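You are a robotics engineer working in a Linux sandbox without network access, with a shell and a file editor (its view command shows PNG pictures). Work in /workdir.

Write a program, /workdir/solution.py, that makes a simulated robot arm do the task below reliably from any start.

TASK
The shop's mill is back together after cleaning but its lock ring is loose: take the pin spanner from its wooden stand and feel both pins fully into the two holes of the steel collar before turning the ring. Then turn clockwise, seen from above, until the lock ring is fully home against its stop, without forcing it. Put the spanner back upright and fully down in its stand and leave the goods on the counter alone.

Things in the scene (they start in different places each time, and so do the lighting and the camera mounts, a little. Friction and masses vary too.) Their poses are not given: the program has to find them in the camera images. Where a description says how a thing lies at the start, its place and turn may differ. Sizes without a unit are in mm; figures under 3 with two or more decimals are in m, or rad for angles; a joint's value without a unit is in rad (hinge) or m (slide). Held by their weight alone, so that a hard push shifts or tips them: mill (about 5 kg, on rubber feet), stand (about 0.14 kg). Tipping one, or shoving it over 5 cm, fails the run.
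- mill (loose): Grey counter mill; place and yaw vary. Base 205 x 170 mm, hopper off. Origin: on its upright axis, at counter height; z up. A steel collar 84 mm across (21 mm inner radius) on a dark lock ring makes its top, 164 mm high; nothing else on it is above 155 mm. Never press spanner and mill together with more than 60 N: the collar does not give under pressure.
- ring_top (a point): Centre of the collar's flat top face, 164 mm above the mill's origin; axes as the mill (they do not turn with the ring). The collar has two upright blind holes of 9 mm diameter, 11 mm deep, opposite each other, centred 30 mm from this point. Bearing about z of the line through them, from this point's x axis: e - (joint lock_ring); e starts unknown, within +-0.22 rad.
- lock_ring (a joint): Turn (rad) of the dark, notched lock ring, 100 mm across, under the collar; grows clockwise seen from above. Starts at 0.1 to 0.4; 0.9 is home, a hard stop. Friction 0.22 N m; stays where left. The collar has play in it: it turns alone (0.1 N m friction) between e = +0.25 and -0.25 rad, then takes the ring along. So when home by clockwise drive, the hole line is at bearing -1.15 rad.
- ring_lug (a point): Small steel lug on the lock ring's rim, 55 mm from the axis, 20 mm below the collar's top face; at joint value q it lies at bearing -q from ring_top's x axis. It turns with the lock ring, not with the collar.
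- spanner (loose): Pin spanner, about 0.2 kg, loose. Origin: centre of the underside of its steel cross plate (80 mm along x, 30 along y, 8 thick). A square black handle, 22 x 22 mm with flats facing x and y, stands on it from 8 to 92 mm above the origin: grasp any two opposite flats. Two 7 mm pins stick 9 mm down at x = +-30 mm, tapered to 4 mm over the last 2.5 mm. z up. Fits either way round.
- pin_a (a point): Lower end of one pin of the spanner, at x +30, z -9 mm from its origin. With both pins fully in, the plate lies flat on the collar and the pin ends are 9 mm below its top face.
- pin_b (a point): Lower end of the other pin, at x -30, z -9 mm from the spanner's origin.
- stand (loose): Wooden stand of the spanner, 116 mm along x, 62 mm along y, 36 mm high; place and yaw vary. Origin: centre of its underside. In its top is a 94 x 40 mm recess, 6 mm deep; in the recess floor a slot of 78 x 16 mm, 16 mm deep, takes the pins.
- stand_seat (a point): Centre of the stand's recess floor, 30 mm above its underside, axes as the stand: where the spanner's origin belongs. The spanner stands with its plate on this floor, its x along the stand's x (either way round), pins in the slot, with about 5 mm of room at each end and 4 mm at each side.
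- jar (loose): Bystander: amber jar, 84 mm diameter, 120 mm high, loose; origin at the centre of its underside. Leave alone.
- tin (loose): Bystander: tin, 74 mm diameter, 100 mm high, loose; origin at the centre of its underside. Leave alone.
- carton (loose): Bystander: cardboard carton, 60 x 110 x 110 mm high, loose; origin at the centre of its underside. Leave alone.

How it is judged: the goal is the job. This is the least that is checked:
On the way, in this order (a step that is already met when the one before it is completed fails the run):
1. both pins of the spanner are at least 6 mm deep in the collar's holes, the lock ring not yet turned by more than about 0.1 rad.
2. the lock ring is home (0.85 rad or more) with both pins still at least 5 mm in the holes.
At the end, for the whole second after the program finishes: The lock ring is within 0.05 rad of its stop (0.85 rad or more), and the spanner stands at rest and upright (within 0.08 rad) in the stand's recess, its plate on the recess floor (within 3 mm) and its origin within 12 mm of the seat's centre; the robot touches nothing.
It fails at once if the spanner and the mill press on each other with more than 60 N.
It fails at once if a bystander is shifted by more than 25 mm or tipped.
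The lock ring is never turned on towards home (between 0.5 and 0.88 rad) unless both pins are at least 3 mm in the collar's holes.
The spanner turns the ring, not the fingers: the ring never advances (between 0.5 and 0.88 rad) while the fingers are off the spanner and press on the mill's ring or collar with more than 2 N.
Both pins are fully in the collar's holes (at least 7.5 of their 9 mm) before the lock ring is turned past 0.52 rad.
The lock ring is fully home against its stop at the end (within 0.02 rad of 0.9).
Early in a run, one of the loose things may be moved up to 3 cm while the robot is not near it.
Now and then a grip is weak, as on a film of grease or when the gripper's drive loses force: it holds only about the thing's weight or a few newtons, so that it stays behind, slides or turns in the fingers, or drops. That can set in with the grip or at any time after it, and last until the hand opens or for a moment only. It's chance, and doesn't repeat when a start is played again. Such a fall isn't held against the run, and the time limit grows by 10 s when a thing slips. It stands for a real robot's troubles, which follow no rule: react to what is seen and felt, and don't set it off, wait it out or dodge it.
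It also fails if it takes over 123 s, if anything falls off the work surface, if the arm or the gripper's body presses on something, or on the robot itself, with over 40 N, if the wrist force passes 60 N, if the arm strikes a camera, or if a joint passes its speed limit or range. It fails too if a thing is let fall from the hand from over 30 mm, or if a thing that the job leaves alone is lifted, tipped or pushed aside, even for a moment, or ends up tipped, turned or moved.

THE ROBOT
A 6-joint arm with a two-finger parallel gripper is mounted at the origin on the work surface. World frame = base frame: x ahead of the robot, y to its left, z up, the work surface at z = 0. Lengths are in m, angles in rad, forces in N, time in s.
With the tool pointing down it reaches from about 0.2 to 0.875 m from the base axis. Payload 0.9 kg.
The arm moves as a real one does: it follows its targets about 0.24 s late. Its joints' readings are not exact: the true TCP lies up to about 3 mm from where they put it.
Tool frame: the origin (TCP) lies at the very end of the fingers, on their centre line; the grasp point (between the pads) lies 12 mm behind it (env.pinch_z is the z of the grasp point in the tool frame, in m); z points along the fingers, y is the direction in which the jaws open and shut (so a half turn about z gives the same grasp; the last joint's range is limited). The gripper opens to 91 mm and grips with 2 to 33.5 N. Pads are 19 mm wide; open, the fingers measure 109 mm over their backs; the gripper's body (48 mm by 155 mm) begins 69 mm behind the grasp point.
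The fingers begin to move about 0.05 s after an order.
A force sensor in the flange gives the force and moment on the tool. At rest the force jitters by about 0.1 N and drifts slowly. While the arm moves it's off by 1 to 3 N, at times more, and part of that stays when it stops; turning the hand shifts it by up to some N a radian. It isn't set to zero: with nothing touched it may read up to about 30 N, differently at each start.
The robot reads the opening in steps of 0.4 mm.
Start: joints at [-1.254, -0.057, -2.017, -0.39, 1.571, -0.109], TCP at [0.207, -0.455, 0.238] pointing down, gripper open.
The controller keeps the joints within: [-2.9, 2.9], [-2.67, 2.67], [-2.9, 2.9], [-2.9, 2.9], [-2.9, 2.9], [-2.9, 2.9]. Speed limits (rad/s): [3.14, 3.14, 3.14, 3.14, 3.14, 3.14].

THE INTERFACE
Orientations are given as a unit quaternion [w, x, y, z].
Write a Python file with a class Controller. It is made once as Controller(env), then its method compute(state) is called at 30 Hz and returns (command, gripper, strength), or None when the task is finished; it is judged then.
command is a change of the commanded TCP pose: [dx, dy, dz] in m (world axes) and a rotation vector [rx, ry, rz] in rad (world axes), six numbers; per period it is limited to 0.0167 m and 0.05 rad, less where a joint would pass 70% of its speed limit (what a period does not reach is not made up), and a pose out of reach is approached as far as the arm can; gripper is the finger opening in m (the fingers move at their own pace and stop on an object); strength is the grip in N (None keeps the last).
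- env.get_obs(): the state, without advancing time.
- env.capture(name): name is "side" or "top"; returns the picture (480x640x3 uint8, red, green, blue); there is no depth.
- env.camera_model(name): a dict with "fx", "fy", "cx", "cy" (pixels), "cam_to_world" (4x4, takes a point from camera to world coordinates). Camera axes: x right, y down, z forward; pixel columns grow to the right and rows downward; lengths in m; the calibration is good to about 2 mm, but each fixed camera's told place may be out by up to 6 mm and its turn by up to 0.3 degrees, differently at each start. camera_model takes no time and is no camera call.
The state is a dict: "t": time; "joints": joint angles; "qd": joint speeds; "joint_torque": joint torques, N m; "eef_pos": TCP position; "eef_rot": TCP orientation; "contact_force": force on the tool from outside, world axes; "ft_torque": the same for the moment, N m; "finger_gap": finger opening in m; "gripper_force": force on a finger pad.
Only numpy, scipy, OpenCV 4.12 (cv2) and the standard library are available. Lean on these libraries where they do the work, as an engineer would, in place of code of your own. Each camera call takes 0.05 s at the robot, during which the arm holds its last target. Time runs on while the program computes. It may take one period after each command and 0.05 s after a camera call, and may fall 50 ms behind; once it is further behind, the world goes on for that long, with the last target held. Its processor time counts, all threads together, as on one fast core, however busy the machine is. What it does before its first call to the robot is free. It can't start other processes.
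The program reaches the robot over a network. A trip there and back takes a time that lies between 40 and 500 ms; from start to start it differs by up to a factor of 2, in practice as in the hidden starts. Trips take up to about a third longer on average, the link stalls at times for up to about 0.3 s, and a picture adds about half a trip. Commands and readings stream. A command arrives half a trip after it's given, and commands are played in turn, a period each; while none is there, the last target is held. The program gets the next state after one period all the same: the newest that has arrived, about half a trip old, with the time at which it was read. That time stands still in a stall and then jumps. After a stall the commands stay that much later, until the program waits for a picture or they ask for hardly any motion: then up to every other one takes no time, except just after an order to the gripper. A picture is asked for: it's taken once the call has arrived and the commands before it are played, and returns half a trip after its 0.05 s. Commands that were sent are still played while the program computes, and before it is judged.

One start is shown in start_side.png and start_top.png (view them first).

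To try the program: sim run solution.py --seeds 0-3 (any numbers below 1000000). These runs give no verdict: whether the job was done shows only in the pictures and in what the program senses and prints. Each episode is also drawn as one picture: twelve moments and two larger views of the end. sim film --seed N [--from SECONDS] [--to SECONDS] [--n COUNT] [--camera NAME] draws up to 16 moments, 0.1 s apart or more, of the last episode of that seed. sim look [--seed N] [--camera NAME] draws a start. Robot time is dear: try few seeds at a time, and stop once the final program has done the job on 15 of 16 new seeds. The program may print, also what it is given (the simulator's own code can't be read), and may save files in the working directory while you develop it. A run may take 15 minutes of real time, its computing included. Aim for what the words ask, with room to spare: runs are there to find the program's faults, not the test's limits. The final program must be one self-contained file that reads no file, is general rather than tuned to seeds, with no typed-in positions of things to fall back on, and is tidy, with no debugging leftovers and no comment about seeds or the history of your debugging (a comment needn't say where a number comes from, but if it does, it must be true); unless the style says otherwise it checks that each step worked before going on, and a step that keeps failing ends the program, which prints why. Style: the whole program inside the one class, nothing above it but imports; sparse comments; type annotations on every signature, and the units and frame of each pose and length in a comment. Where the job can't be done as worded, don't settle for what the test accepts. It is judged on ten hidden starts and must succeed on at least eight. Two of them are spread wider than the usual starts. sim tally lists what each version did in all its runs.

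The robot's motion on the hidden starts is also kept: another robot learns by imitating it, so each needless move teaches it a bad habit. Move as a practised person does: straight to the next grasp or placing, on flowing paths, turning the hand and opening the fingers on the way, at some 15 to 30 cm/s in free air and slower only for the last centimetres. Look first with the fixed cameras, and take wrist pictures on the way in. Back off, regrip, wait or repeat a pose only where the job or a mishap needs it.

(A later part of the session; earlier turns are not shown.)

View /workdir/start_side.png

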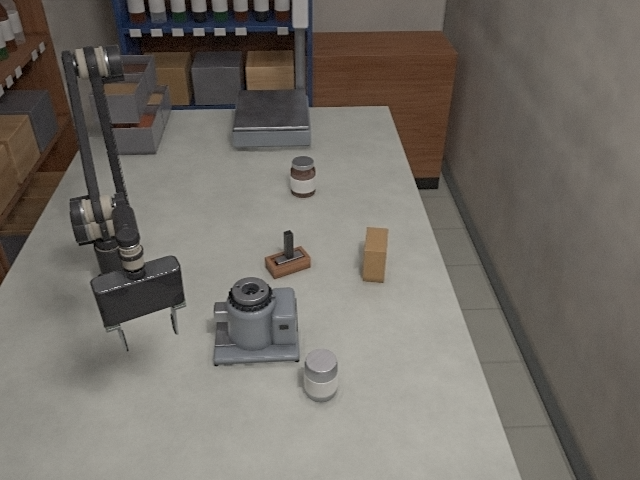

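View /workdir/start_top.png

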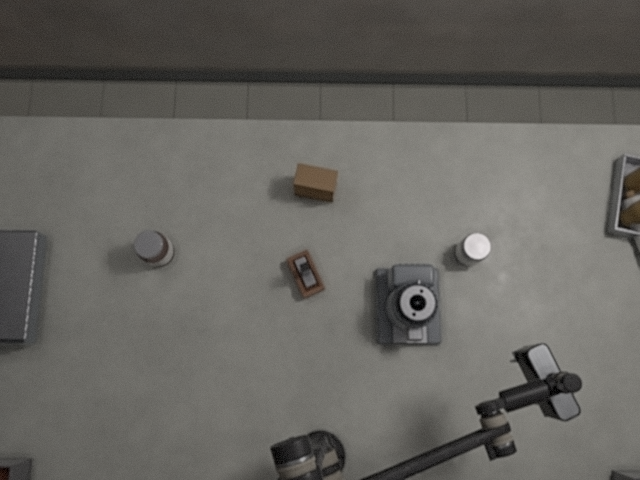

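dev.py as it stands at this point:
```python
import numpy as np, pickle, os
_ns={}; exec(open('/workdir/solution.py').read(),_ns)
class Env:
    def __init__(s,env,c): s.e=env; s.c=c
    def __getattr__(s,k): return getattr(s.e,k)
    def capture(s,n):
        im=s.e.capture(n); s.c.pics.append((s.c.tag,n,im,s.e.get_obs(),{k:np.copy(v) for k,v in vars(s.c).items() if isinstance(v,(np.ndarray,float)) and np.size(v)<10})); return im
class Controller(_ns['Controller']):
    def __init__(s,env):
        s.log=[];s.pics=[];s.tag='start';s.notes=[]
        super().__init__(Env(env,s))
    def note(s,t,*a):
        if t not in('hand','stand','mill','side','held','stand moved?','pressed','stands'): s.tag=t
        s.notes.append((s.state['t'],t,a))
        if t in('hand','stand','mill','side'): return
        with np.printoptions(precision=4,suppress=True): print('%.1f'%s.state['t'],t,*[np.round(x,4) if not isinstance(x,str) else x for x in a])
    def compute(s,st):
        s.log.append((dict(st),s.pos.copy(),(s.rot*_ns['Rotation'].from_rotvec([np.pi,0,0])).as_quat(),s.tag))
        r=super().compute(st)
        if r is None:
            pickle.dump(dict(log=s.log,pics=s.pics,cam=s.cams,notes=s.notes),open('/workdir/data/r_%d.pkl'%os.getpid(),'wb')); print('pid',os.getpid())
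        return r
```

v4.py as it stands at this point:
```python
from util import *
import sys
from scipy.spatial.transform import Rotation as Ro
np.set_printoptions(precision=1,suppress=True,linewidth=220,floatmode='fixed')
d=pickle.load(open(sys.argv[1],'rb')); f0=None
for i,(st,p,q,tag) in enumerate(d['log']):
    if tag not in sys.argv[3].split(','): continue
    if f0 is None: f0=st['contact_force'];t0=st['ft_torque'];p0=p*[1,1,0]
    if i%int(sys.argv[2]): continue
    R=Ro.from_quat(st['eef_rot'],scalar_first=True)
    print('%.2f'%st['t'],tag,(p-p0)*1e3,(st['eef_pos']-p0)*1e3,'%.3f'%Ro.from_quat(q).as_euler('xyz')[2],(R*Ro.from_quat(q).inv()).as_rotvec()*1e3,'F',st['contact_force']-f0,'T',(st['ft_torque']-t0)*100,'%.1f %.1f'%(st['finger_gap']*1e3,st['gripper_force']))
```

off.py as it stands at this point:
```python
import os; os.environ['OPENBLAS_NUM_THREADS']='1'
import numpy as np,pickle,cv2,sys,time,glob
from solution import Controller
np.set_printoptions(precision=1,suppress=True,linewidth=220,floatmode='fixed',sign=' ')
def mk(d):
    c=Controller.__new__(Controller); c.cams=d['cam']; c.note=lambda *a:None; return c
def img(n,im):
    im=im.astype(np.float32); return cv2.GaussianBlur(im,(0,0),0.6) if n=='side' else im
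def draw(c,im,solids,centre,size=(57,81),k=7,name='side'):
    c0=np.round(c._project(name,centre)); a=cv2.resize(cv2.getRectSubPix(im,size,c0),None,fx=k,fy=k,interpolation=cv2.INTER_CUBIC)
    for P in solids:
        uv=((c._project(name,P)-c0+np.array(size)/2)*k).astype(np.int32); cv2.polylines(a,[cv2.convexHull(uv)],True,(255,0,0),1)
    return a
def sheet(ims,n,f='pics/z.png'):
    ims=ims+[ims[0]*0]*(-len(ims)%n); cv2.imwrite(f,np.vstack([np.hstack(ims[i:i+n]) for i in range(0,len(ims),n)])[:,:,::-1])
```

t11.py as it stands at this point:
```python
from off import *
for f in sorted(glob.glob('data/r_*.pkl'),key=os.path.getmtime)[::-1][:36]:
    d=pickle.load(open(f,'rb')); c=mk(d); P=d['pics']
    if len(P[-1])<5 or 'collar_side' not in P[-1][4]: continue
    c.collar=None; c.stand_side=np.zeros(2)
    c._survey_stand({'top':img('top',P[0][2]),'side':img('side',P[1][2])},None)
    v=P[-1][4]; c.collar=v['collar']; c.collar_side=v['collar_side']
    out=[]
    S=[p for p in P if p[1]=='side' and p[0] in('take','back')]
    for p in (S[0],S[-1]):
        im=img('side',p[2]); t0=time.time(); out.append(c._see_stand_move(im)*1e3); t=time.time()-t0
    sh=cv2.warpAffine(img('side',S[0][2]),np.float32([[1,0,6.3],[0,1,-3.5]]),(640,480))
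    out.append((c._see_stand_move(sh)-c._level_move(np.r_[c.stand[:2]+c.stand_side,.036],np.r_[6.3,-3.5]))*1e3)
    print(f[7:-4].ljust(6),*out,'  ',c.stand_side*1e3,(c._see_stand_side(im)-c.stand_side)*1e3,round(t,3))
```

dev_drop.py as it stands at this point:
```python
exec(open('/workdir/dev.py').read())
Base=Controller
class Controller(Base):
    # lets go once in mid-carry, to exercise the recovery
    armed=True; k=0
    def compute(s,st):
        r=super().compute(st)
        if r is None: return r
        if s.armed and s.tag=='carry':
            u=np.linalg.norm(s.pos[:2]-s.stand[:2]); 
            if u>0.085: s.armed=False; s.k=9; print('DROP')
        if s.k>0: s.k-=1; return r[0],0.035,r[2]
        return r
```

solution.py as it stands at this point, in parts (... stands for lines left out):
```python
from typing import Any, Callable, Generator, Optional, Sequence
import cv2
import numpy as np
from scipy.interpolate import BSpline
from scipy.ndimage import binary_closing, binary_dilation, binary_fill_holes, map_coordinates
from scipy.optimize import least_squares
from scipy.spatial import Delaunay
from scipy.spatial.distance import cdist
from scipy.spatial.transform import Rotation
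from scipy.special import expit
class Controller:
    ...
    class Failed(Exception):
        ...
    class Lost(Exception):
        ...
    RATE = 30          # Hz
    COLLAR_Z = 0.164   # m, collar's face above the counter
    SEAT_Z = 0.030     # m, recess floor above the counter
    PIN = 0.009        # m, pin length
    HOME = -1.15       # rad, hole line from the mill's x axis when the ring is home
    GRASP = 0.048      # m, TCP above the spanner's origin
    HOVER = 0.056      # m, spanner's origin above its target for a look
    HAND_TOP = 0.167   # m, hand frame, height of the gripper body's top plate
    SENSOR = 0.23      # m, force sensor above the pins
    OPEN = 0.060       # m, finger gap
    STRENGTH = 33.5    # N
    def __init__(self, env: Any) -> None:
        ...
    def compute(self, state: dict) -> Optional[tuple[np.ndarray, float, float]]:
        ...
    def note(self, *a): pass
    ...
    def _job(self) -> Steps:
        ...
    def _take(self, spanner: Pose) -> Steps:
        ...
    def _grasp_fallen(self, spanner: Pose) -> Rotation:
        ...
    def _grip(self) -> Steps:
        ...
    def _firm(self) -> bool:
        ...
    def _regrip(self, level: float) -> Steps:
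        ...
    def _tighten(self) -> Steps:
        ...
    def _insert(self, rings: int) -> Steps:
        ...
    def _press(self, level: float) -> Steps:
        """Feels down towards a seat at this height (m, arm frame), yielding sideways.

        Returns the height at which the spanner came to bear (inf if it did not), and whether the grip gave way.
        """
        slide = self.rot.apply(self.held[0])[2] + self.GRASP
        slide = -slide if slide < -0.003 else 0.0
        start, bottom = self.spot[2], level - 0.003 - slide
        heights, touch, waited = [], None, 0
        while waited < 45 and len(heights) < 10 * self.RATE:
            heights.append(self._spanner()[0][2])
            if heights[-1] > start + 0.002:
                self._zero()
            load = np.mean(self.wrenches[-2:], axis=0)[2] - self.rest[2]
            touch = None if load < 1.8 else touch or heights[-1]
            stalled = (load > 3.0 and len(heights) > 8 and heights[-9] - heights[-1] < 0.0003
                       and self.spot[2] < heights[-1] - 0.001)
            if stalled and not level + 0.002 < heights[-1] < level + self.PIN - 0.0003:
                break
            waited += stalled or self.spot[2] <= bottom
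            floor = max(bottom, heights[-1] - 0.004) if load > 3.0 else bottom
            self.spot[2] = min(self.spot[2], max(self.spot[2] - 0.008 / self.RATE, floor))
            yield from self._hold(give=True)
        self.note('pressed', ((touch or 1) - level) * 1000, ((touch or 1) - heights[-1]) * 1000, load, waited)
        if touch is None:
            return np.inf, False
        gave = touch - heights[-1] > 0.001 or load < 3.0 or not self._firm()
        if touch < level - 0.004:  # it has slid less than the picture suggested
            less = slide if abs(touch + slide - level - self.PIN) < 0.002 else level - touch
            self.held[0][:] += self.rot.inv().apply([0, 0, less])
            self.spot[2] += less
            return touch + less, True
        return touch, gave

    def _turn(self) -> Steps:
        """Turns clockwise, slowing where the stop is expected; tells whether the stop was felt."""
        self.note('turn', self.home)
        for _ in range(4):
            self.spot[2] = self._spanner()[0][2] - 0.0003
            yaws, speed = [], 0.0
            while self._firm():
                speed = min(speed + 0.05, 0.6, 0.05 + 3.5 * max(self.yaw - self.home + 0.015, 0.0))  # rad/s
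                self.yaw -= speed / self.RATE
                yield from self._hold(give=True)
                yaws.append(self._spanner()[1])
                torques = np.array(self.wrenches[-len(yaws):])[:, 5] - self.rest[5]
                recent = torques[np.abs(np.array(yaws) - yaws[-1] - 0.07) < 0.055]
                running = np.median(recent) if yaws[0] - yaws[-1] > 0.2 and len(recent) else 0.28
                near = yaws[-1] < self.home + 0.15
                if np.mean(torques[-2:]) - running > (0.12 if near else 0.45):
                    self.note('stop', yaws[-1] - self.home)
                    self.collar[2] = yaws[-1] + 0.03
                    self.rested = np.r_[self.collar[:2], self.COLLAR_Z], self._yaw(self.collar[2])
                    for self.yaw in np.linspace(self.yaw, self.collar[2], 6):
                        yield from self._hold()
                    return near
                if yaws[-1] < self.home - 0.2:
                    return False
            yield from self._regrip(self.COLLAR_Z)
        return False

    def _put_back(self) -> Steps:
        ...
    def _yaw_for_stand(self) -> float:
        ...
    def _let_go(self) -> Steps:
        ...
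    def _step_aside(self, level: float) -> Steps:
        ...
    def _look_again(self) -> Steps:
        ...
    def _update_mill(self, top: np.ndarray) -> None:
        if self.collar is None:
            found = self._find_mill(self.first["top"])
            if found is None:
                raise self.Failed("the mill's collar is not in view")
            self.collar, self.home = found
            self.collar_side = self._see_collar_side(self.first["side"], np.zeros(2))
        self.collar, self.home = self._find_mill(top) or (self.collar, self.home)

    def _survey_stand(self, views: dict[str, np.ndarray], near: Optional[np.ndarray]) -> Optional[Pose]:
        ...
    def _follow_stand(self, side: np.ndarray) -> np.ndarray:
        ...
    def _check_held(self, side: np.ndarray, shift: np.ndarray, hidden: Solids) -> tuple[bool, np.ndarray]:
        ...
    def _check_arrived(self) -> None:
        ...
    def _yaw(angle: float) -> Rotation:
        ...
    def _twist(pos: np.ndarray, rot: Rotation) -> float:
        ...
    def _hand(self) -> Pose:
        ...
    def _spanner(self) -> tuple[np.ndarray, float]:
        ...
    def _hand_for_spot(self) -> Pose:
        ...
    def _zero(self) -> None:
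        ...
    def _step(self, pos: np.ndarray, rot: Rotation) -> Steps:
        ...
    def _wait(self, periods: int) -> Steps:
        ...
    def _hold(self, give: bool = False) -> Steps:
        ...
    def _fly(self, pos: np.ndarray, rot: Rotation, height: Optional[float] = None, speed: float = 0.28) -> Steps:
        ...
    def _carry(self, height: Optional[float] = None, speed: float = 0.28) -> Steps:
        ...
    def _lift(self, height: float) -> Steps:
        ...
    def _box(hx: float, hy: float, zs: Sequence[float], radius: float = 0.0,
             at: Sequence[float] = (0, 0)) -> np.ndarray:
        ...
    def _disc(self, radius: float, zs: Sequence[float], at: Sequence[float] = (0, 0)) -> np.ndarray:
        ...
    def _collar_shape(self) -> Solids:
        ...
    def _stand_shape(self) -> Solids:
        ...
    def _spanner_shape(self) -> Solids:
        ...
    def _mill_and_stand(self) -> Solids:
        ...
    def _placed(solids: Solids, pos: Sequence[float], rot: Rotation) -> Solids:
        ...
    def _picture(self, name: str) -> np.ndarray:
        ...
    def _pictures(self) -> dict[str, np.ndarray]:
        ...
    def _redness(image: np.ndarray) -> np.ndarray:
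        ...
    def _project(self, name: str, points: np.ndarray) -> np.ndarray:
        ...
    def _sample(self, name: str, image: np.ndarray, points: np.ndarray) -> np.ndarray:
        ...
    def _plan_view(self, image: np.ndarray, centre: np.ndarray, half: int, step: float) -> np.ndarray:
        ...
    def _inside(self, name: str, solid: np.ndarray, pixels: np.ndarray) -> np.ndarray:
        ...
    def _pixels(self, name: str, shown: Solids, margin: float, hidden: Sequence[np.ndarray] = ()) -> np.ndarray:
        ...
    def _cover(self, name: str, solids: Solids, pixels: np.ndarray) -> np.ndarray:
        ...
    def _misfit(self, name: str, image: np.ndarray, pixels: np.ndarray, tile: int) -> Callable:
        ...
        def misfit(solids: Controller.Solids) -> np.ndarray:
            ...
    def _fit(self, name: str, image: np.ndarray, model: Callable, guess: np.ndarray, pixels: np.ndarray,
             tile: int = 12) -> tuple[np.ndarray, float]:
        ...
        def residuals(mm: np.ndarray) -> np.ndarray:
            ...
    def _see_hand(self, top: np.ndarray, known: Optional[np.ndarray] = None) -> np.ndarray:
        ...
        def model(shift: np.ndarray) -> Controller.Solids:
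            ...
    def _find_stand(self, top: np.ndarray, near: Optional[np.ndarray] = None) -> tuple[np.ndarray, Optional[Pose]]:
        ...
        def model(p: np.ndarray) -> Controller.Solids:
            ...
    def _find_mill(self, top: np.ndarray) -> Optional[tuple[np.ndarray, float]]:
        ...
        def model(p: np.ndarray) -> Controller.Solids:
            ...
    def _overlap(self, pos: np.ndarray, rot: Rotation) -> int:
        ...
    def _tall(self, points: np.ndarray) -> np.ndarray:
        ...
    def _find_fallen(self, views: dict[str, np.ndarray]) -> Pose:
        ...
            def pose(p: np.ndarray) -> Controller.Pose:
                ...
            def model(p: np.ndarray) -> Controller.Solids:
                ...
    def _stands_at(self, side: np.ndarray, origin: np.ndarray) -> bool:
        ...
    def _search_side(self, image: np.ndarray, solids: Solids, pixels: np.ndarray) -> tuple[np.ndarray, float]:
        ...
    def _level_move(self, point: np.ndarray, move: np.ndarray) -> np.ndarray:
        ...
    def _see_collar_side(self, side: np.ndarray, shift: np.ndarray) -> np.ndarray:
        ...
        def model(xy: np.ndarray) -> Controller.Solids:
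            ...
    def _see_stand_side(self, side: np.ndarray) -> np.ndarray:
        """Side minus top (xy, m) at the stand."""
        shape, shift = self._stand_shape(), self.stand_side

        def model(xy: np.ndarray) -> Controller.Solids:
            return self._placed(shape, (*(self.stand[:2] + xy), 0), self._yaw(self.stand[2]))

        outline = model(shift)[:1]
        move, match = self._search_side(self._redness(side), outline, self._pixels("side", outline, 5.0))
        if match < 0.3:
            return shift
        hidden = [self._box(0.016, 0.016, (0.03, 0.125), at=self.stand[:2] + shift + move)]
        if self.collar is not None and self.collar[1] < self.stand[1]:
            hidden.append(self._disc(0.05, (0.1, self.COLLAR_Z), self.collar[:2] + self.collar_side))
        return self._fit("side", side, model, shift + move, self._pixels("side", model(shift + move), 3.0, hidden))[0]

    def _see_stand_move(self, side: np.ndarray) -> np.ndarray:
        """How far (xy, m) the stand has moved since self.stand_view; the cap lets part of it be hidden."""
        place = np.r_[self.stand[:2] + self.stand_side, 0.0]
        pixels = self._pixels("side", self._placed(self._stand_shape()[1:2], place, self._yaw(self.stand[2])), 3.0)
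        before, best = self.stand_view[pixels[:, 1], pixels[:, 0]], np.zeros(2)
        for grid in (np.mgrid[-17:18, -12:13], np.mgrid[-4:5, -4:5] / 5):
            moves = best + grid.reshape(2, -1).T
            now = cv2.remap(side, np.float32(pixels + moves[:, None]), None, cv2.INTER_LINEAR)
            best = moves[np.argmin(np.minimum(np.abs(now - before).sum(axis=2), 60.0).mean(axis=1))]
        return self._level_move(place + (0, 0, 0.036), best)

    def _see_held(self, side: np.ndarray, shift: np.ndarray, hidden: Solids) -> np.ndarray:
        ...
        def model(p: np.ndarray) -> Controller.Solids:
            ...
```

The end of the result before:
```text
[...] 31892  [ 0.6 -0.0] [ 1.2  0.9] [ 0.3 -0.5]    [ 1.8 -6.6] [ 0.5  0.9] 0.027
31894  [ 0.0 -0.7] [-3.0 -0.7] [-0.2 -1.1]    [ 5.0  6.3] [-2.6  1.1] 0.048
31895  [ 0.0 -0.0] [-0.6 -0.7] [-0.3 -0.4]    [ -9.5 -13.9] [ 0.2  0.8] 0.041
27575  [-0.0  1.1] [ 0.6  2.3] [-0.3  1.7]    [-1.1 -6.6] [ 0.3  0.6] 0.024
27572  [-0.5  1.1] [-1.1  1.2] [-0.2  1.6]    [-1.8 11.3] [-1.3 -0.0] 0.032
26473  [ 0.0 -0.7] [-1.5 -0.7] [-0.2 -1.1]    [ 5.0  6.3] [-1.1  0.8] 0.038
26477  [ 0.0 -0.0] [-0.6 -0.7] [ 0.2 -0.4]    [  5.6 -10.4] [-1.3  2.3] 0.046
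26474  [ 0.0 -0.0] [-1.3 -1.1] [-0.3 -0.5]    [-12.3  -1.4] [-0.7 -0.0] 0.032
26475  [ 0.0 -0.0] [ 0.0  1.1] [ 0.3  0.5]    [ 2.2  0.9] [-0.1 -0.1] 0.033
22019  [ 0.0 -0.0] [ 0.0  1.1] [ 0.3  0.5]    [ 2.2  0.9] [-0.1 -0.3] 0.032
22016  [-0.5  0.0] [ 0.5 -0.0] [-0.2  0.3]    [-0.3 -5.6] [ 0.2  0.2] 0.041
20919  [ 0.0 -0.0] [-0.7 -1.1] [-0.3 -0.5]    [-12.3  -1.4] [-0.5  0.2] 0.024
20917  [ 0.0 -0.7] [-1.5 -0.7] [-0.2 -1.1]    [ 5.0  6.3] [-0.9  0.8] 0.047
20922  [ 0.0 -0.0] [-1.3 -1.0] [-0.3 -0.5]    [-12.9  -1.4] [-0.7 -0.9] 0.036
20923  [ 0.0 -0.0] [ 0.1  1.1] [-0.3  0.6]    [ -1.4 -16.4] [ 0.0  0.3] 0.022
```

```bash
cd /workdir && sim run dev.py --seeds 32,37,43,77
```

```text
seed 32: ran (29.27 s, 1.31 s of it while the program computed)
  peaks (forces smoothed over 0.04 s; joint_speed as a share of its limit): {'wrist_N': 4.74, 'joint_speed': 0.26}
  printed:
    0.9 take
    5.5 stand moved? [-0.5787  0.0023]
    5.5 grasp
    7.7 carry
    11.3 held -0.1927 -1.8623
    11.3 insert [ 0.5703 -0.1353]
    14.4 pressed 0.5161 0.0661 4.2936 12
    14.4 turn -1.3013
    18.3 stop -0.0805
    18.4 back
    22.1 stand moved? [-0.5755  0.9876]
    22.1 stand moved? [-0.8118 -3.7452]
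    22.1 held 1.6435 2.8199
    22.9 place
    26.3 pressed -2.7643 0.0041 2.1818 45
    The ring is against its stop and the spanner is back in its stand.
    pid 14130
seed 37: ran (25.27 s, 1.68 s of it while the program computed)
  peaks (forces smoothed over 0.04 s; joint_speed as a share of its limit): {'wrist_N': 10.56, 'joint_speed': 0.35}
  printed:
    0.6 take
    4.9 stand moved? [ 0. -0.]
    4.9 grasp
    7.0 carry
    10.1 held -2.3019 -0.4313
    10.1 insert [ 0.4177 -0.1851]
    13.1 pressed 0.527 0.0876 4.629 6
    13.1 turn -0.9598
    16.3 stop -0.0399
    16.5 back
    19.6 stand moved? [-1.7253  1.915 ]
    19.6 stand moved? [-1.8258 -0.1285]
    19.6 held -0.2704 -1.87
    20.6 place
    22.8 pressed 0.0751 0.0725 8.0648 8
    The ring is against its stop and the spanner is back in its stand.
    pid 14134
seed 43: ran (28.86 s, 1.43 s of it while the program computed)
  peaks (forces smoothed over 0.04 s; joint_speed as a share of its limit): {'wrist_N': 16.57, 'joint_speed': 0.29}
  printed:
    0.8 take
    4.5 stand moved? [-0.465   0.0243]
    4.5 grasp
    6.6 carry
    10.5 held -0.7006 -4.6786
    10.5 insert [0.5177 0.0896]
    13.6 pressed -0.2842 0.1591 8.4599 0
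    The grip has slipped; gripping afresh.
    13.6 regrip
    15.0 turn -0.8359
    19.1 stop -0.0674
    19.3 back
    22.9 stand moved? [0.0322 0.6224]
    22.9 stand moved? [0.2937 2.4924]
    22.9 held -2.4822 -0.0306
    23.8 place
    26.1 pressed -0.3935 0.0231 6.15 14
    The ring is against its stop and the spanner is back in its stand.
    pid 14133
seed 77: ran (24.87 s, 1.09 s of it while the program computed)
  peaks (forces smoothed over 0.04 s; joint_speed as a share of its limit): {'wrist_N': 13.02, 'joint_speed': 0.21}
  printed:
    0.6 take
    4.9 stand moved? [ 0. -0.]
    4.9 grasp
    6.7 carry
    9.9 held -1.8606 0.4827
    9.9 insert [ 0.4353 -0.0977]
    12.7 pressed 0.4064 0.0777 5.6005 5
    12.7 turn -1.2957
    16.0 stop -0.0522
    16.2 back
    19.2 stand moved? [ 0. -0.]
    19.2 stand moved? [-10.8512   0.0404]
    19.2 held -1.6471 -1.8274
    20.2 place
    22.4 pressed -0.0187 0.026 6.0819 7
    The ring is against its stop and the spanner is back in its stand.
    pid 14136
seed 32 drawn, picture: /workdir/pics/film_57_32.png
seed 37 drawn, picture: /workdir/pics/film_57_37.png
seed 43 drawn, picture: /workdir/pics/film_57_43.png
seed 77 drawn, picture: /workdir/pics/film_57_77.png
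4 run
```

```bash
cd /workdir && python3 v4.py data/r_14130.pkl 4 turn,stop,place | cut -c1-170; cat > t12.py <<'E'
from off import *
ims=[]
for f in sys.argv[1:]:
    d=pickle.load(open(f'data/r_{f}.pkl','rb')); c=mk(d); P=d['pics']
    c.collar=None; c.stand_side=np.zeros(2)
    c._survey_stand({'top':img('top',P[0][2]),'side':img('side',P[1][2])},None)
    S=[p for p in P if p[1]=='side' and p[0]=='back'][-1]
    v=P[-1][4]; c.collar=v['collar']; c.collar_side=v['collar_side']
    seen=c._see_stand_side(img('side',S[2])); print(f,c.stand_side*1e3,seen*1e3,c.collar_side*1e3)
    for im,sh in((P[1][2],c.stand_side),(S[2],seen)):
        ims.append(draw(c,im,c._placed(c._stand_shape()[:2],np.r_[c.stand[:2]+sh,0],c._yaw(c.stand[2])),np.r_[c.stand[:2],.04],(80,80),5))
sheet(ims,4)
E
python3 t12.py 14130 14134 14133 14136
```

View /workdir/pics/z.png

View /workdir/pics/film_57_32.png

```text
14.45 turn [  0.1  -0.0 212.4] [  1.2  -0.3 212.7] -0.500 [-1.6 -5.2  5.9] F [-0.2 -0.0  0.8] T [ 1.1  1.8 -0.1] 21.8 33.5
14.61 turn [  0.2  -0.0 212.4] [  1.3  -0.4 211.9] -0.530 [-1.7 -5.2 35.5] F [ 1.2 -0.3  0.9] T [ -7.2 -22.2   1.6] 21.8 33.5
14.70 turn [  0.2  -0.0 212.4] [  1.0  -0.3 211.1] -0.587 [-1.1 -4.1 92.0] F [ 1.6 -0.2  0.5] T [ -8.7 -27.1   1.8] 21.8 33.5
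14.83 turn [  0.2  -0.0 212.4] [  0.6  -0.1 210.2] -0.665 [ -0.3  -2.6 170.1] F [ 1.7 -0.5  0.6] T [ -9.2 -28.0   2.0] 21.8 33.5
15.01 turn [  0.2  -0.0 212.4] [ -0.3   0.3 209.5] -0.745 [  2.1   1.3 243.6] F [ 1.6 -0.5  0.8] T [ -9.5 -29.7   2.8] 21.8 33.5
15.13 turn [  0.2  -0.0 212.4] [ -0.7   0.6 209.5] -0.825 [  3.5   3.2 302.0] F [ 1.3 -0.3  0.3] T [ -8.4 -24.8   3.3] 21.8 33.5
15.26 turn [  0.2  -0.0 212.4] [ -0.9   0.4 209.5] -0.905 [  2.8   4.4 341.0] F [ 1.6 -0.4 -0.4] T [-11.6 -35.7  10.7] 21.8 33.5
15.40 turn [ -0.1   0.1 212.4] [ -0.9   0.5 209.5] -0.985 [  3.3   4.3 352.0] F [ 1.9 -0.2 -1.8] T [-15.1 -42.8  12.1] 21.8 33.5
15.53 turn [ -0.3   0.2 212.4] [ -0.8   0.5 209.5] -1.065 [  3.7   4.0 361.7] F [ 2.5 -0.9 -2.2] T [-16.3 -47.3  12.7] 21.8 33.5
15.65 turn [ -0.4   0.3 212.4] [ -0.8   0.6 209.5] -1.145 [  4.1   3.7 368.4] F [ 3.0 -1.3 -2.7] T [-18.5 -53.2  12.0] 21.8 33.5
15.78 turn [ -0.5   0.4 212.4] [ -0.8   0.7 209.5] -1.217 [  4.4   3.6 366.7] F [ 2.0 -0.1 -1.6] T [-17.0 -46.7  27.7] 21.8 33.5
15.93 turn [ -0.5   0.5 212.4] [ -0.7   0.8 209.5] -1.261 [  4.9   3.3 316.3] F [ 2.6 -1.6 -2.0] T [-22.5 -61.9  27.9] 21.8 33.5
16.02 turn [ -0.5   0.6 212.4] [ -0.7   0.9 209.5] -1.288 [  5.1   3.2 288.4] F [ 2.9 -1.5 -3.5] T [-24.8 -67.7  27.7] 21.8 33.5
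16.20 turn [ -0.5   0.7 212.4] [ -0.6   1.0 209.6] -1.305 [  5.3   3.2 200.2] F [ 3.7 -2.4 -4.1] T [-23.1 -77.6  27.6] 21.8 33.5
16.31 turn [ -0.4   0.8 212.4] [ -0.6   1.1 209.6] -1.315 [  5.1   3.2 150.7] F [ 3.4 -2.3 -3.6] T [-25.2 -83.3  26.7] 21.8 33.5
16.46 turn [ -0.4   0.9 212.4] [ -0.6   1.3 209.7] -1.322 [ 5.0  3.3 93.8] F [ 3.2 -1.7 -3.7] T [-26.2 -87.9  26.7] 21.8 33.5
16.59 turn [ -0.3   1.0 212.4] [ -0.6   1.5 209.8] -1.328 [ 4.7  3.3 62.4] F [ 2.6 -1.6 -4.8] T [-21.3 -81.4  25.6] 21.8 33.5
16.73 turn [ -0.3   1.2 212.4] [ -0.6   2.3 210.4] -1.335 [ 2.7  3.3 46.1] F [ 1.1 -0.9 -5.5] T [-16.1 -60.6  24.1] 21.8 33.5
16.85 turn [ -0.3   1.5 212.4] [ -0.7   2.4 210.6] -1.342 [ 2.7  2.9 38.0] F [ 2.6 -0.0 -6.5] T [ -7.3 -69.8  25.9] 21.8 33.5
16.98 turn [ -0.4   1.8 212.4] [ -0.7   2.4 211.0] -1.348 [ 2.5  2.4 34.2] F [ 2.0 -0.4 -6.7] T [ -6.2 -70.8  25.3] 21.8 33.5
17.11 turn [ -0.4   2.0 212.4] [ -0.7   2.4 211.2] -1.355 [ 2.2  2.0 33.2] F [ 2.7  0.2 -6.4] T [ -0.0 -75.0  25.3] 21.8 33.5
17.25 turn [ -0.4   2.1 212.4] [ -0.7   2.4 211.4] -1.362 [ 2.0  1.7 32.1] F [ 2.2  0.1 -6.9] T [  5.5 -75.6  25.0] 21.8 33.5
17.41 turn [ -0.3   2.2 212.4] [ -0.8   2.4 211.6] -1.368 [ 1.6  1.5 30.3] F [ 2.7 -0.1 -7.0] T [ 10.5 -76.8  24.9] 21.8 33.5
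17.54 turn [ -0.3   2.3 212.4] [ -0.7   2.3 211.7] -1.375 [ 1.2  1.2 29.8] F [ 2.4  0.5 -7.0] T [ 12.6 -74.6  24.5] 21.8 33.5
17.66 turn [ -0.3   2.3 212.4] [ -0.7   2.2 211.8] -1.382 [ 0.8  1.0 30.4] F [ 2.2 -0.2 -7.2] T [ 11.5 -75.0  25.5] 21.8 33.5
17.79 turn [ -0.3   2.4 212.4] [ -0.7   2.1 212.0] -1.388 [ 0.4  0.8 30.1] F [ 2.5  0.6 -6.7] T [ 11.6 -72.2  23.8] 21.8 33.5
17.93 turn [ -0.3   2.3 212.4] [ -0.6   2.1 212.1] -1.395 [ 0.1  0.6 29.4] F [ 2.3  0.1 -7.2] T [ 11.8 -70.0  24.5] 21.8 33.5
18.07 turn [ -0.3   2.3 212.4] [ -0.6   2.0 212.2] -1.402 [ 0.0  0.5 29.5] F [ 2.1  0.2 -7.1] T [ 10.4 -67.4  28.0] 21.8 33.5
18.20 turn [ -0.2   2.3 212.4] [ -0.6   2.0 212.2] -1.408 [-0.1  0.6 29.9] F [ 1.9  0.7 -7.0] T [ 10.2 -60.8  36.8] 21.8 33.5
18.32 stop [ -0.2   2.3 212.4] [ -0.6   2.0 212.2] -1.400 [-0.2  0.6 15.0] F [ 1.6  0.4 -6.7] T [  9.3 -56.6  41.9] 21.8 33.5
18.45 stop [ -0.2   2.3 212.4] [ -0.6   2.0 212.2] -1.352 [ -0.2   0.6 -39.2] F [ 1.6  0.7 -7.0] T [  8.1 -52.5  45.2] 21.8 33.5
23.00 place [-86.2 214.1  89.8] [-85.1 215.1 122.1] 0.203 [ 0.2 -0.3  0.6] F [ 1.2  0.4 -4.4] T [ -0.8 -20.9  -2.7] 21.8 33.5
23.13 place [-86.2 214.1  88.7] [-85.6 215.1 110.9] 0.203 [0.1 0.3 1.0] F [ 1.2  1.1 -5.1] T [ -0.7 -21.1  -3.5] 21.8 33.5
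23.23 place [-86.2 214.1  87.6] [-86.0 214.9 102.5] 0.203 [0.2 0.9 1.0] F [ 0.7  0.4 -5.1] T [  0.1 -21.7  -3.8] 21.8 33.5
23.38 place [-86.2 214.1  86.6] [-86.4 214.5  94.4] 0.203 [0.1 1.1 0.4] F [ 2.1  0.5 -4.7] T [ -0.9 -22.2  -2.7] 21.8 33.5
23.52 place [-86.2 214.1  85.5] [-86.2 214.1  91.1] 0.203 [-0.1  0.1 -0.1] F [ 1.4  0.8 -5.1] T [ -0.5 -21.1  -2.5] 21.8 33.5
23.68 place [-86.2 214.1  84.4] [-86.1 214.0  89.3] 0.203 [-0.3 -0.3 -0.2] F [ 1.6  0.5 -5.0] T [ -0.7 -21.4  -3.4] 21.8 33.5
23.79 place [-86.2 214.1  83.4] [-86.1 214.0  88.2] 0.203 [-0.3 -0.3 -0.2] F [ 1.4  0.6 -5.3] T [ -0.6 -21.5  -3.8] 21.8 33.5
23.94 place [-86.2 214.1  82.3] [-86.2 214.0  86.9] 0.203 [-0.3 -0.2 -0.2] F [ 1.5  0.3 -5.0] T [ -0.3 -21.0  -3.7] 21.8 33.5
24.04 place [-86.2 214.1  81.2] [-86.2 214.0  86.1] 0.203 [-0.4 -0.1 -0.2] F [ 1.9  0.5 -5.2] T [ -0.2 -20.8  -3.3] 21.8 33.5
24.15 place [-86.2 214.1  80.2] [-86.2 214.0  85.2] 0.203 [-0.2 -0.1 -0.2] F [ 2.0  0.3 -5.2] T [ -0.6 -20.8  -2.8] 21.8 33.5
24.32 place [-86.2 214.1  79.1] [-86.2 214.0  83.8] 0.203 [-0.1 -0.0 -0.2] F [ 1.9  0.9 -5.4] T [ -0.6 -20.7  -2.9] 21.8 33.5
24.47 place [-86.2 214.1  78.0] [-86.2 214.0  82.7] 0.203 [-0.1 -0.0 -0.2] F [ 1.6  1.1 -5.5] T [ -0.4 -20.9  -3.8] 21.8 33.5
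24.57 place [-86.2 214.1  77.0] [-86.2 214.0  81.8] 0.203 [-0.0 -0.0 -0.2] F [ 1.4  0.2 -5.0] T [ -0.6 -21.4  -3.8] 21.8 33.5
24.73 place [-86.2 214.1  75.9] [-86.2 214.0  80.5] 0.203 [-0.0 -0.0 -0.2] F [ 1.5  0.5 -5.0] T [ -1.0 -21.9  -2.8] 21.8 33.5
24.86 place [-86.2 214.1  75.3] [-86.2 214.0  79.5] 0.203 [-0.0 -0.0 -0.2] F [ 1.4  0.6 -4.7] T [ -0.7 -21.4  -3.3] 21.8 33.5
24.99 place [-86.2 214.1  75.3] [-86.2 214.0  78.4] 0.203 [-0.0 -0.0 -0.2] F [ 1.6  0.4 -5.3] T [ -0.4 -21.2  -3.9] 21.8 33.5
25.12 place [-86.2 214.1  75.3] [-86.3 214.0  77.5] 0.203 [-0.0  0.0 -0.2] F [ 1.5  0.5 -5.1] T [ -0.5 -21.1  -3.1] 21.8 33.5
25.27 place [-86.2 214.1  75.3] [-86.2 214.0  76.5] 0.203 [-0.0 -0.0 -0.2] F [ 1.8  1.2 -4.9] T [ -0.6 -20.5  -3.0] 21.8 33.5
25.40 place [-86.2 214.1  75.3] [-86.1 214.1  75.9] 0.203 [ 0.0 -0.5 -0.3] F [ 2.1  1.1 -4.2] T [ -0.1 -17.3  -2.5] 21.8 33.5
25.53 place [-86.2 214.1  75.3] [-85.9 214.1  75.7] 0.203 [ 0.2 -1.1 -0.2] F [ 2.0  0.9 -4.6] T [ -0.1 -21.1  -3.0] 21.8 33.5
25.62 place [-86.2 214.1  75.3] [-85.9 214.1  75.7] 0.203 [ 0.2 -1.1 -0.2] F [ 1.8  0.9 -3.8] T [ -1.0 -21.9  -2.7] 21.8 33.5
25.79 place [-86.2 214.1  75.3] [-85.9 214.1  75.5] 0.203 [ 0.2 -0.8 -0.2] F [ 2.1  1.1 -3.8] T [ -1.3 -21.8  -2.4] 21.8 33.5
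25.90 place [-86.2 214.1  75.3] [-85.9 214.1  75.5] 0.203 [-0.0 -0.9 -0.1] F [ 1.8  0.9 -3.6] T [ -1.0 -22.1  -3.3] 21.8 33.5
26.05 place [-86.2 214.1  75.3] [-85.9 214.1  75.5] 0.203 [-0.0 -0.9 -0.1] F [ 1.8  1.2 -3.3] T [ -0.4 -23.8  -2.6] 21.8 33.5
26.21 place [-86.2 214.1  75.3] [-85.9 214.1  75.5] 0.203 [-0.0 -0.9 -0.1] F [ 2.2  1.1 -3.0] T [ -0.3 -24.7  -2.8] 21.8 33.5
26.26 place [-86.2 214.1  75.3] [-85.9 214.1  75.5] 0.203 [-0.0 -0.9 -0.1] F [ 2.1  0.9 -3.0] T [ -0.2 -25.3  -2.3] 21.8 33.5
26.48 place [-86.2 214.1  75.5] [-85.9 214.1  75.5] 0.203 [-0.0 -1.0 -0.1] F [ 2.0  1.0 -2.6] T [ -0.4 -26.9  -2.9] 21.8 33.5
26.60 place [-86.2 214.1  75.5] [-85.9 214.1  75.5] 0.203 [ 0.0 -1.0 -0.1] F [ 2.2  0.8 -2.3] T [ -0.7 -27.7  -2.2] 21.8 33.5
26.71 place [-86.2 214.1  75.5] [-85.9 214.1  75.5] 0.203 [ 0.0 -1.0 -0.1] F [ 2.3  1.0 -2.1] T [ -0.2 -27.8  -2.6] 21.8 33.5
26.85 place [-86.2 214.1  76.4] [-86.7 214.1  74.8] 0.203 [ 0.2  0.8 -0.1] F [ 1.8  0.9 -3.8] T [ -0.4 -21.6  -2.7] 32.1 0.0
26.98 place [-86.2 214.1  91.1] [-86.8 214.1  74.7] 0.203 [ 0.3  1.3 -0.1] F [ 2.0  0.8 -3.7] T [ -0.3 -21.6  -2.3] 50.0 0.0
27.13 place [-86.2 214.1 115.5] [-86.9 214.1  74.7] 0.203 [ 0.3  1.7 -0.1] F [ 1.8  0.9 -3.3] T [ -0.3 -20.7  -2.5] 59.6 0.0
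27.27 place [-86.2 214.1 140.0] [-86.9 214.1  74.6] 0.203 [ 0.2  1.8 -0.1] F [ 2.1  0.9 -3.5] T [ -0.4 -21.2  -2.9] 60.0 0.0
27.41 place [-86.2 214.1 154.6] [-87.9 214.0  75.7] 0.203 [-0.3  5.1 -0.2] F [ 2.1  0.9 -4.1] T [ -0.6 -22.0  -3.2] 60.0 0.0
14130 [ 4.0  4.8] [ 3.2  1.1] [ 3.0 -0.3]
14134 [-6.1 -1.6] [-7.9 -1.7] [-6.5 -2.1]
14133 [ 10.7 -10.9] [11.0 -8.5] [ 11.8 -14.7]
14136 [ 0.0  0.0] [-10.9   0.0] [-10.1   0.8]
```

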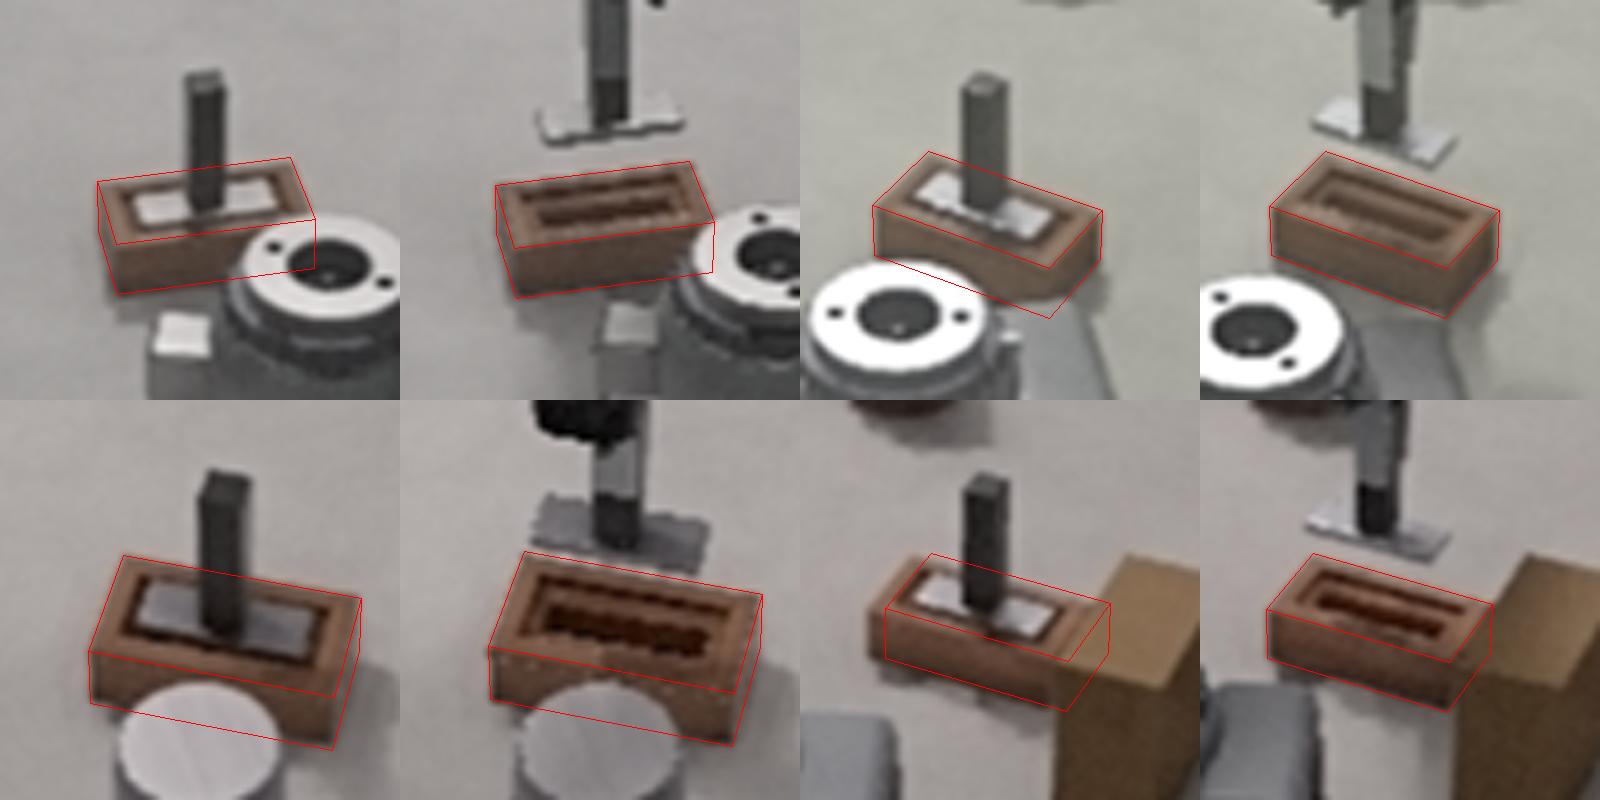

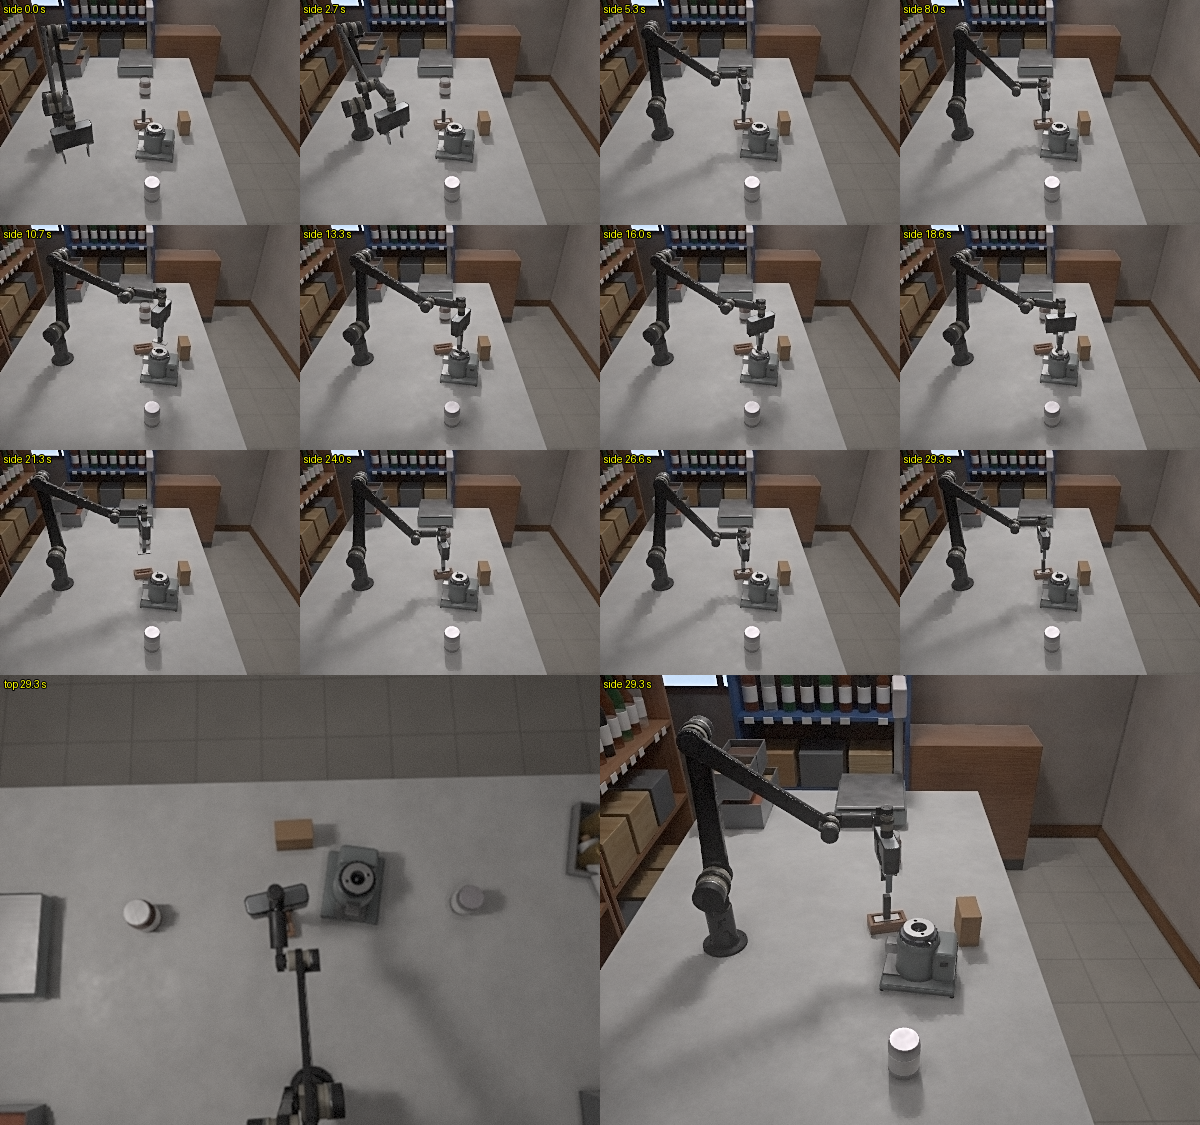

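```bash
cd /workdir && python3 - <<'E'
s=open('solution.py').read()
def rep(a,b):
    global s
    assert s.count(a)==1,(a,s.count(a)); s=s.replace(a,b)
rep('''            self.spot[2] = self._spanner()[0][2] - 0.0003
            yaws, speed = [], 0.0
            while self._firm():
''','''            self.spot[2] = self._spanner()[0][2] - 0.0003
            yaws, speed = [], 0.0
            while self._firm():
                # If the fingers slide down the handle they stay there, so as not to draw the pins out.
                self.held[0][2] += max(self.spot[2] - 0.0003 - self._spanner()[0][2], 0.0)
''')
rep('''        heights, touch, waited = [], None, 0
''','''        heights, touch, waited, deeper = [], None, 0, 0
''')
rep('''            stalled = (load > 3.0''','''            if touch is None and heights[-1] < bottom + 0.001 and deeper < 2:
                bottom, waited, deeper = bottom - 0.003, 0, deeper + 1
            stalled = (load > 3.0''')
rep('''        shape, shift = self._stand_shape(), self.stand_side
''','''        shape, shift, hidden = self._stand_shape(), self.collar_side, []
''')
a=s.index('        outline = model(shift)[:1]'); b=s.index('    def _see_stand_move(')
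s=s[:a]+'''        if self.collar is None:
            outline = model(shift)[:1]
            shift = shift + self._search_side(self._redness(side), outline, self._pixels("side", outline, 5.0))[0]
        elif self.collar[1] < self.stand[1]:
            hidden.append(self._disc(0.05, (0.1, self.COLLAR_Z), self.collar[:2] + shift))
        hidden.append(self._box(0.016, 0.016, (0.03, 0.125), at=self.stand[:2] + shift))
        return self._fit("side", side, model, shift, self._pixels("side", model(shift), 3.0, hidden))[0]

'''+s[b:]
open('solution.py','w').write(s)
E
cat > t11.py <<'E'
from off import *
done=set()
for f in sorted(glob.glob('data/r_*.pkl'),key=os.path.getmtime)[::-1][:46]:
    d=pickle.load(open(f,'rb')); c=mk(d); P=d['pics']
    if len(P[-1])<5 or 'collar_side' not in P[-1][4]: continue
    c.collar=None; c.collar_side=np.zeros(2); N=[]; c.note=lambda *a:N.append(a)
    c._survey_stand({'top':img('top',P[0][2]),'side':img('side',P[1][2])},None)
    k=tuple(c.stand.round(3))
    if k in done: continue
    done.add(k)
    v=P[-1][4]; c.collar=v['collar']; c.collar_side=v['collar_side']
    S=[p for p in P if p[1]=='side' and p[0] in('take','back')]; im=img('side',S[-1][2])
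    a=c._see_stand_side(im); cs=c.collar_side; c.collar_side=a; b=c._see_stand_side(im)
    print(f[7:-4].ljust(6),'%.2f'%N[-1][1],'first',c.stand_side*1e3,'collar',cs*1e3,'back',a*1e3,'again',(b-a)*1e3,'vs first',(a-c.stand_side-c._see_stand_move(im))*1e3)
E
python3 t11.py
```

```text
14130  0.41 first [ 4.0  4.8] collar [ 3.0 -0.3] back [ 3.1  0.5] again [ 0.0  0.0] vs first [-0.3 -5.3]
14133  0.41 first [ 10.7 -10.9] collar [ 11.8 -14.7] back [10.9 -9.0] again [ 0.1  0.4] vs first [ 0.2  1.3]
14136  0.27 first [-10.8  -2.1] collar [-10.1   0.8] back [-10.9   0.1] again [-0.0 -0.0] vs first [-0.1  2.3]
14134  0.44 first [-6.1 -1.6] collar [-6.5 -2.1] back [-7.9 -1.7] again [ 0.0  0.0] vs first [-0.1 -2.0]
9453   0.47 first [  5.3 -20.5] collar [  4.3 -21.4] back [  3.6 -23.3] again [-0.1 -0.3] vs first [ 0.1 -1.8]
9454   0.47 first [ 8.8  5.6] collar [ 9.5  8.9] back [ 8.8  6.1] again [-0.1 -0.1] vs first [-0.1 -0.2]
3935   0.46 first [-12.3  -1.4] collar [-9.6  0.7] back [-12.9  -1.0] again [-0.1  0.0] vs first [ 0.7  1.4]
3936   0.51 first [-15.9   3.3] collar [-12.2   1.4] back [-16.2   5.7] again [-0.0  0.1] vs first [-0.3  1.3]
3934   0.51 first [ 3.0 -2.1] collar [-0.9  0.2] back [ 3.0 -1.9] again [ 0.0  0.0] vs first [-0.5  1.6]
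788    0.60 first [-2.8  6.7] collar [-1.4  6.7] back [-2.6  7.2] again [ 0.0  0.1] vs first [ 0.2  0.5]
31889  0.51 first [  5.6 -10.4] collar [  2.8 -10.2] back [  5.5 -10.4] again [ 0.0 -0.0] vs first [-0.1  0.0]
31892  0.58 first [ 1.8 -6.6] collar [ 0.3 -4.6] back [ 2.3 -5.6] again [-0.0 -0.0] vs first [-0.7  0.1]
31894  0.55 first [ 5.0  6.3] collar [ 6.5  4.8] back [ 2.4  7.4] again [-0.1  0.0] vs first [ 0.4  1.8]
31895  0.54 first [ -9.5 -13.9] collar [ -9.0 -15.5] back [ -9.2 -13.0] again [-0.0  0.1] vs first [ 0.9  1.5]
27575  0.66 first [-1.1 -6.6] collar [-3.3 -6.9] back [-0.8 -5.9] again [ 0.0 -0.1] vs first [-0.3 -1.6]
27572  0.62 first [-1.8 11.3] collar [-0.9  8.1] back [-3.1 11.2] again [-0.0  0.1] vs first [-0.1 -1.3]
26475  0.72 first [ 2.2  0.9] collar [ 2.7 -1.1] back [ 2.1  0.7] again [-0.0  0.1] vs first [-0.1 -1.3]
22016  0.55 first [-0.3 -5.6] collar [ 0.4 -7.3] back [-0.1 -5.3] again [-0.0 -0.0] vs first [-0.3  0.3]
20922  0.66 first [-12.9  -1.4] collar [-7.4 -0.3] back [-13.7  -2.3] again [ 0.1 -0.0] vs first [ 0.5  0.1]
20923  0.66 first [ -1.4 -16.4] collar [ -0.6 -13.3] back [ -1.4 -16.1] again [ 0.0 -0.0] vs first [-0.1 -0.8]
```

```bash
cd /workdir && cat > dev_weak.py <<'E'
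exec(open('/workdir/dev.py').read())
Base=Controller
class Controller(Base):
    # the drive loses force in mid-turn until the hand opens
    armed=True; n=0
    def compute(s,st):
        r=super().compute(st)
        if r is None: return r
        if s.armed and s.tag in('turn','regrip'):
            s.n+=1
            if s.n>35 and r[1]>0.02: s.armed=False
            elif s.n>35: return r[0],r[1],2.5
        return r
E
cat > dev_miss.py <<'E'
exec(open('/workdir/dev.py').read())
Base=Controller
class Controller(Base):
    # the first aim at the collar and the first at the stand are off
    off={'carry':(0.0,0.011),'back':(0.0,0.009)}
    def _check_held(s,*a):
        sl,n=super()._check_held(*a)
        return sl,n+s.off.pop(s.tag,(0,0))
E
sim run dev_weak.py --seeds 26; sim run dev_miss.py --seeds 27; sim run dev_drop.py --seeds 23
```

```text
seed 26: ran (28.7 s, 2.03 s of it while the program computed)
  peaks (forces smoothed over 0.04 s; joint_speed as a share of its limit): {'wrist_N': 11.55, 'joint_speed': 0.26}
  printed:
    0.5 take
    4.4 stand moved? [0.5057 0.599 ]
    4.4 grasp
    6.3 carry
    10.4 held 0.8032 0.1255
    10.4 insert [0.5525 0.2712]
    13.4 pressed 0.5082 0.1078 7.7225 9
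    13.4 turn -0.9709
    The grip has slipped; gripping afresh.
    14.8 regrip
    18.9 stop -0.0426
    19.1 back
    23.1 stand moved? [0.0709 1.2831]
    23.1 stand moved? [-0.426   0.7269]
    23.1 held -0.9279 1.5121
    24.1 place
    26.2 pressed -0.4349 0.0743 5.4177 9
    The ring is against its stop and the spanner is back in its stand.
    pid 18420
seed 26 drawn, picture: /workdir/pics/film_58_26.png
1 run
seed 27: ran (80.26 s, 2.4 s of it while the program computed)
  peaks (forces smoothed over 0.04 s; joint_speed as a share of its limit): {'wrist_N': 11.85, 'joint_speed': 0.26}
  printed:
    0.8 take
    6.0 stand moved? [0.0199 1.1451]
    6.0 grasp
    7.8 carry
    12.3 held -0.9146 -2.6854
    12.3 insert [ 0.6255 -0.2473]
    14.3 pressed 9.5491 0.0713 3.2653 0
    19.8 pressed 8.2045 4.8515 9.2749 45
    The grip has slipped; gripping afresh.
    19.8 regrip
    23.5 pressed 8.9798 0.0929 4.0016 0
    27.3 pressed -2.5776 0.0327 3.2925 8
    The grip has slipped; gripping afresh.
    27.3 regrip
    28.8 turn -1.3043
    35.3 aside
    38.9 carry
    42.8 held 3.2808 -3.0446
    42.8 insert [ 0.6223 -0.2554]
    46.4 pressed 8.7553 0.2138 13.4444 45
    49.5 pressed 0.202 0.0619 5.91 11
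    49.5 turn -1.3137
    55.9 aside
    59.4 carry
    63.7 held -1.3772 0.2539
    63.7 insert [ 0.6255 -0.2585]
    65.7 pressed 8.9955 0.1294 5.5694 0
    67.8 pressed 8.9901 0.2349 5.5981 0
    70.0 pressed 8.9135 0.1883 7.9531 0
    72.2 pressed 8.9748 0.1402 5.7379 0
    74.3 pressed 9.0306 0.2275 5.383 0
    76.4 pressed 8.9682 0.1664 5.5265 0
    78.6 pressed 8.9935 0.2382 7.1787 0
    Stopped: the pins do not take the ring home.
    pid 19615
seed 27 drawn, picture: /workdir/pics/film_59_27.png
1 run
seed 23: ran (15.93 s, 1.87 s of it while the program computed)
  peaks (forces smoothed over 0.04 s; joint_speed as a share of its limit): {'wrist_N': 3.17, 'joint_speed': 0.22}
  printed:
    0.7 take
    4.7 stand moved? [ 0. -0.]
    4.7 grasp
    6.6 carry
    DROP
    The spanner is out of the fingers; looking for it.
    8.8 look
    9.3 stands 124.062 96.3054 42.677
    13.7 stands 105.6344 141.4044 140.4446
    13.7 take
    Stopped: the spanner lies too close to other things to be picked up safely.
    pid 20748
seed 23 drawn, picture: /workdir/pics/film_60_23.png
1 run
```

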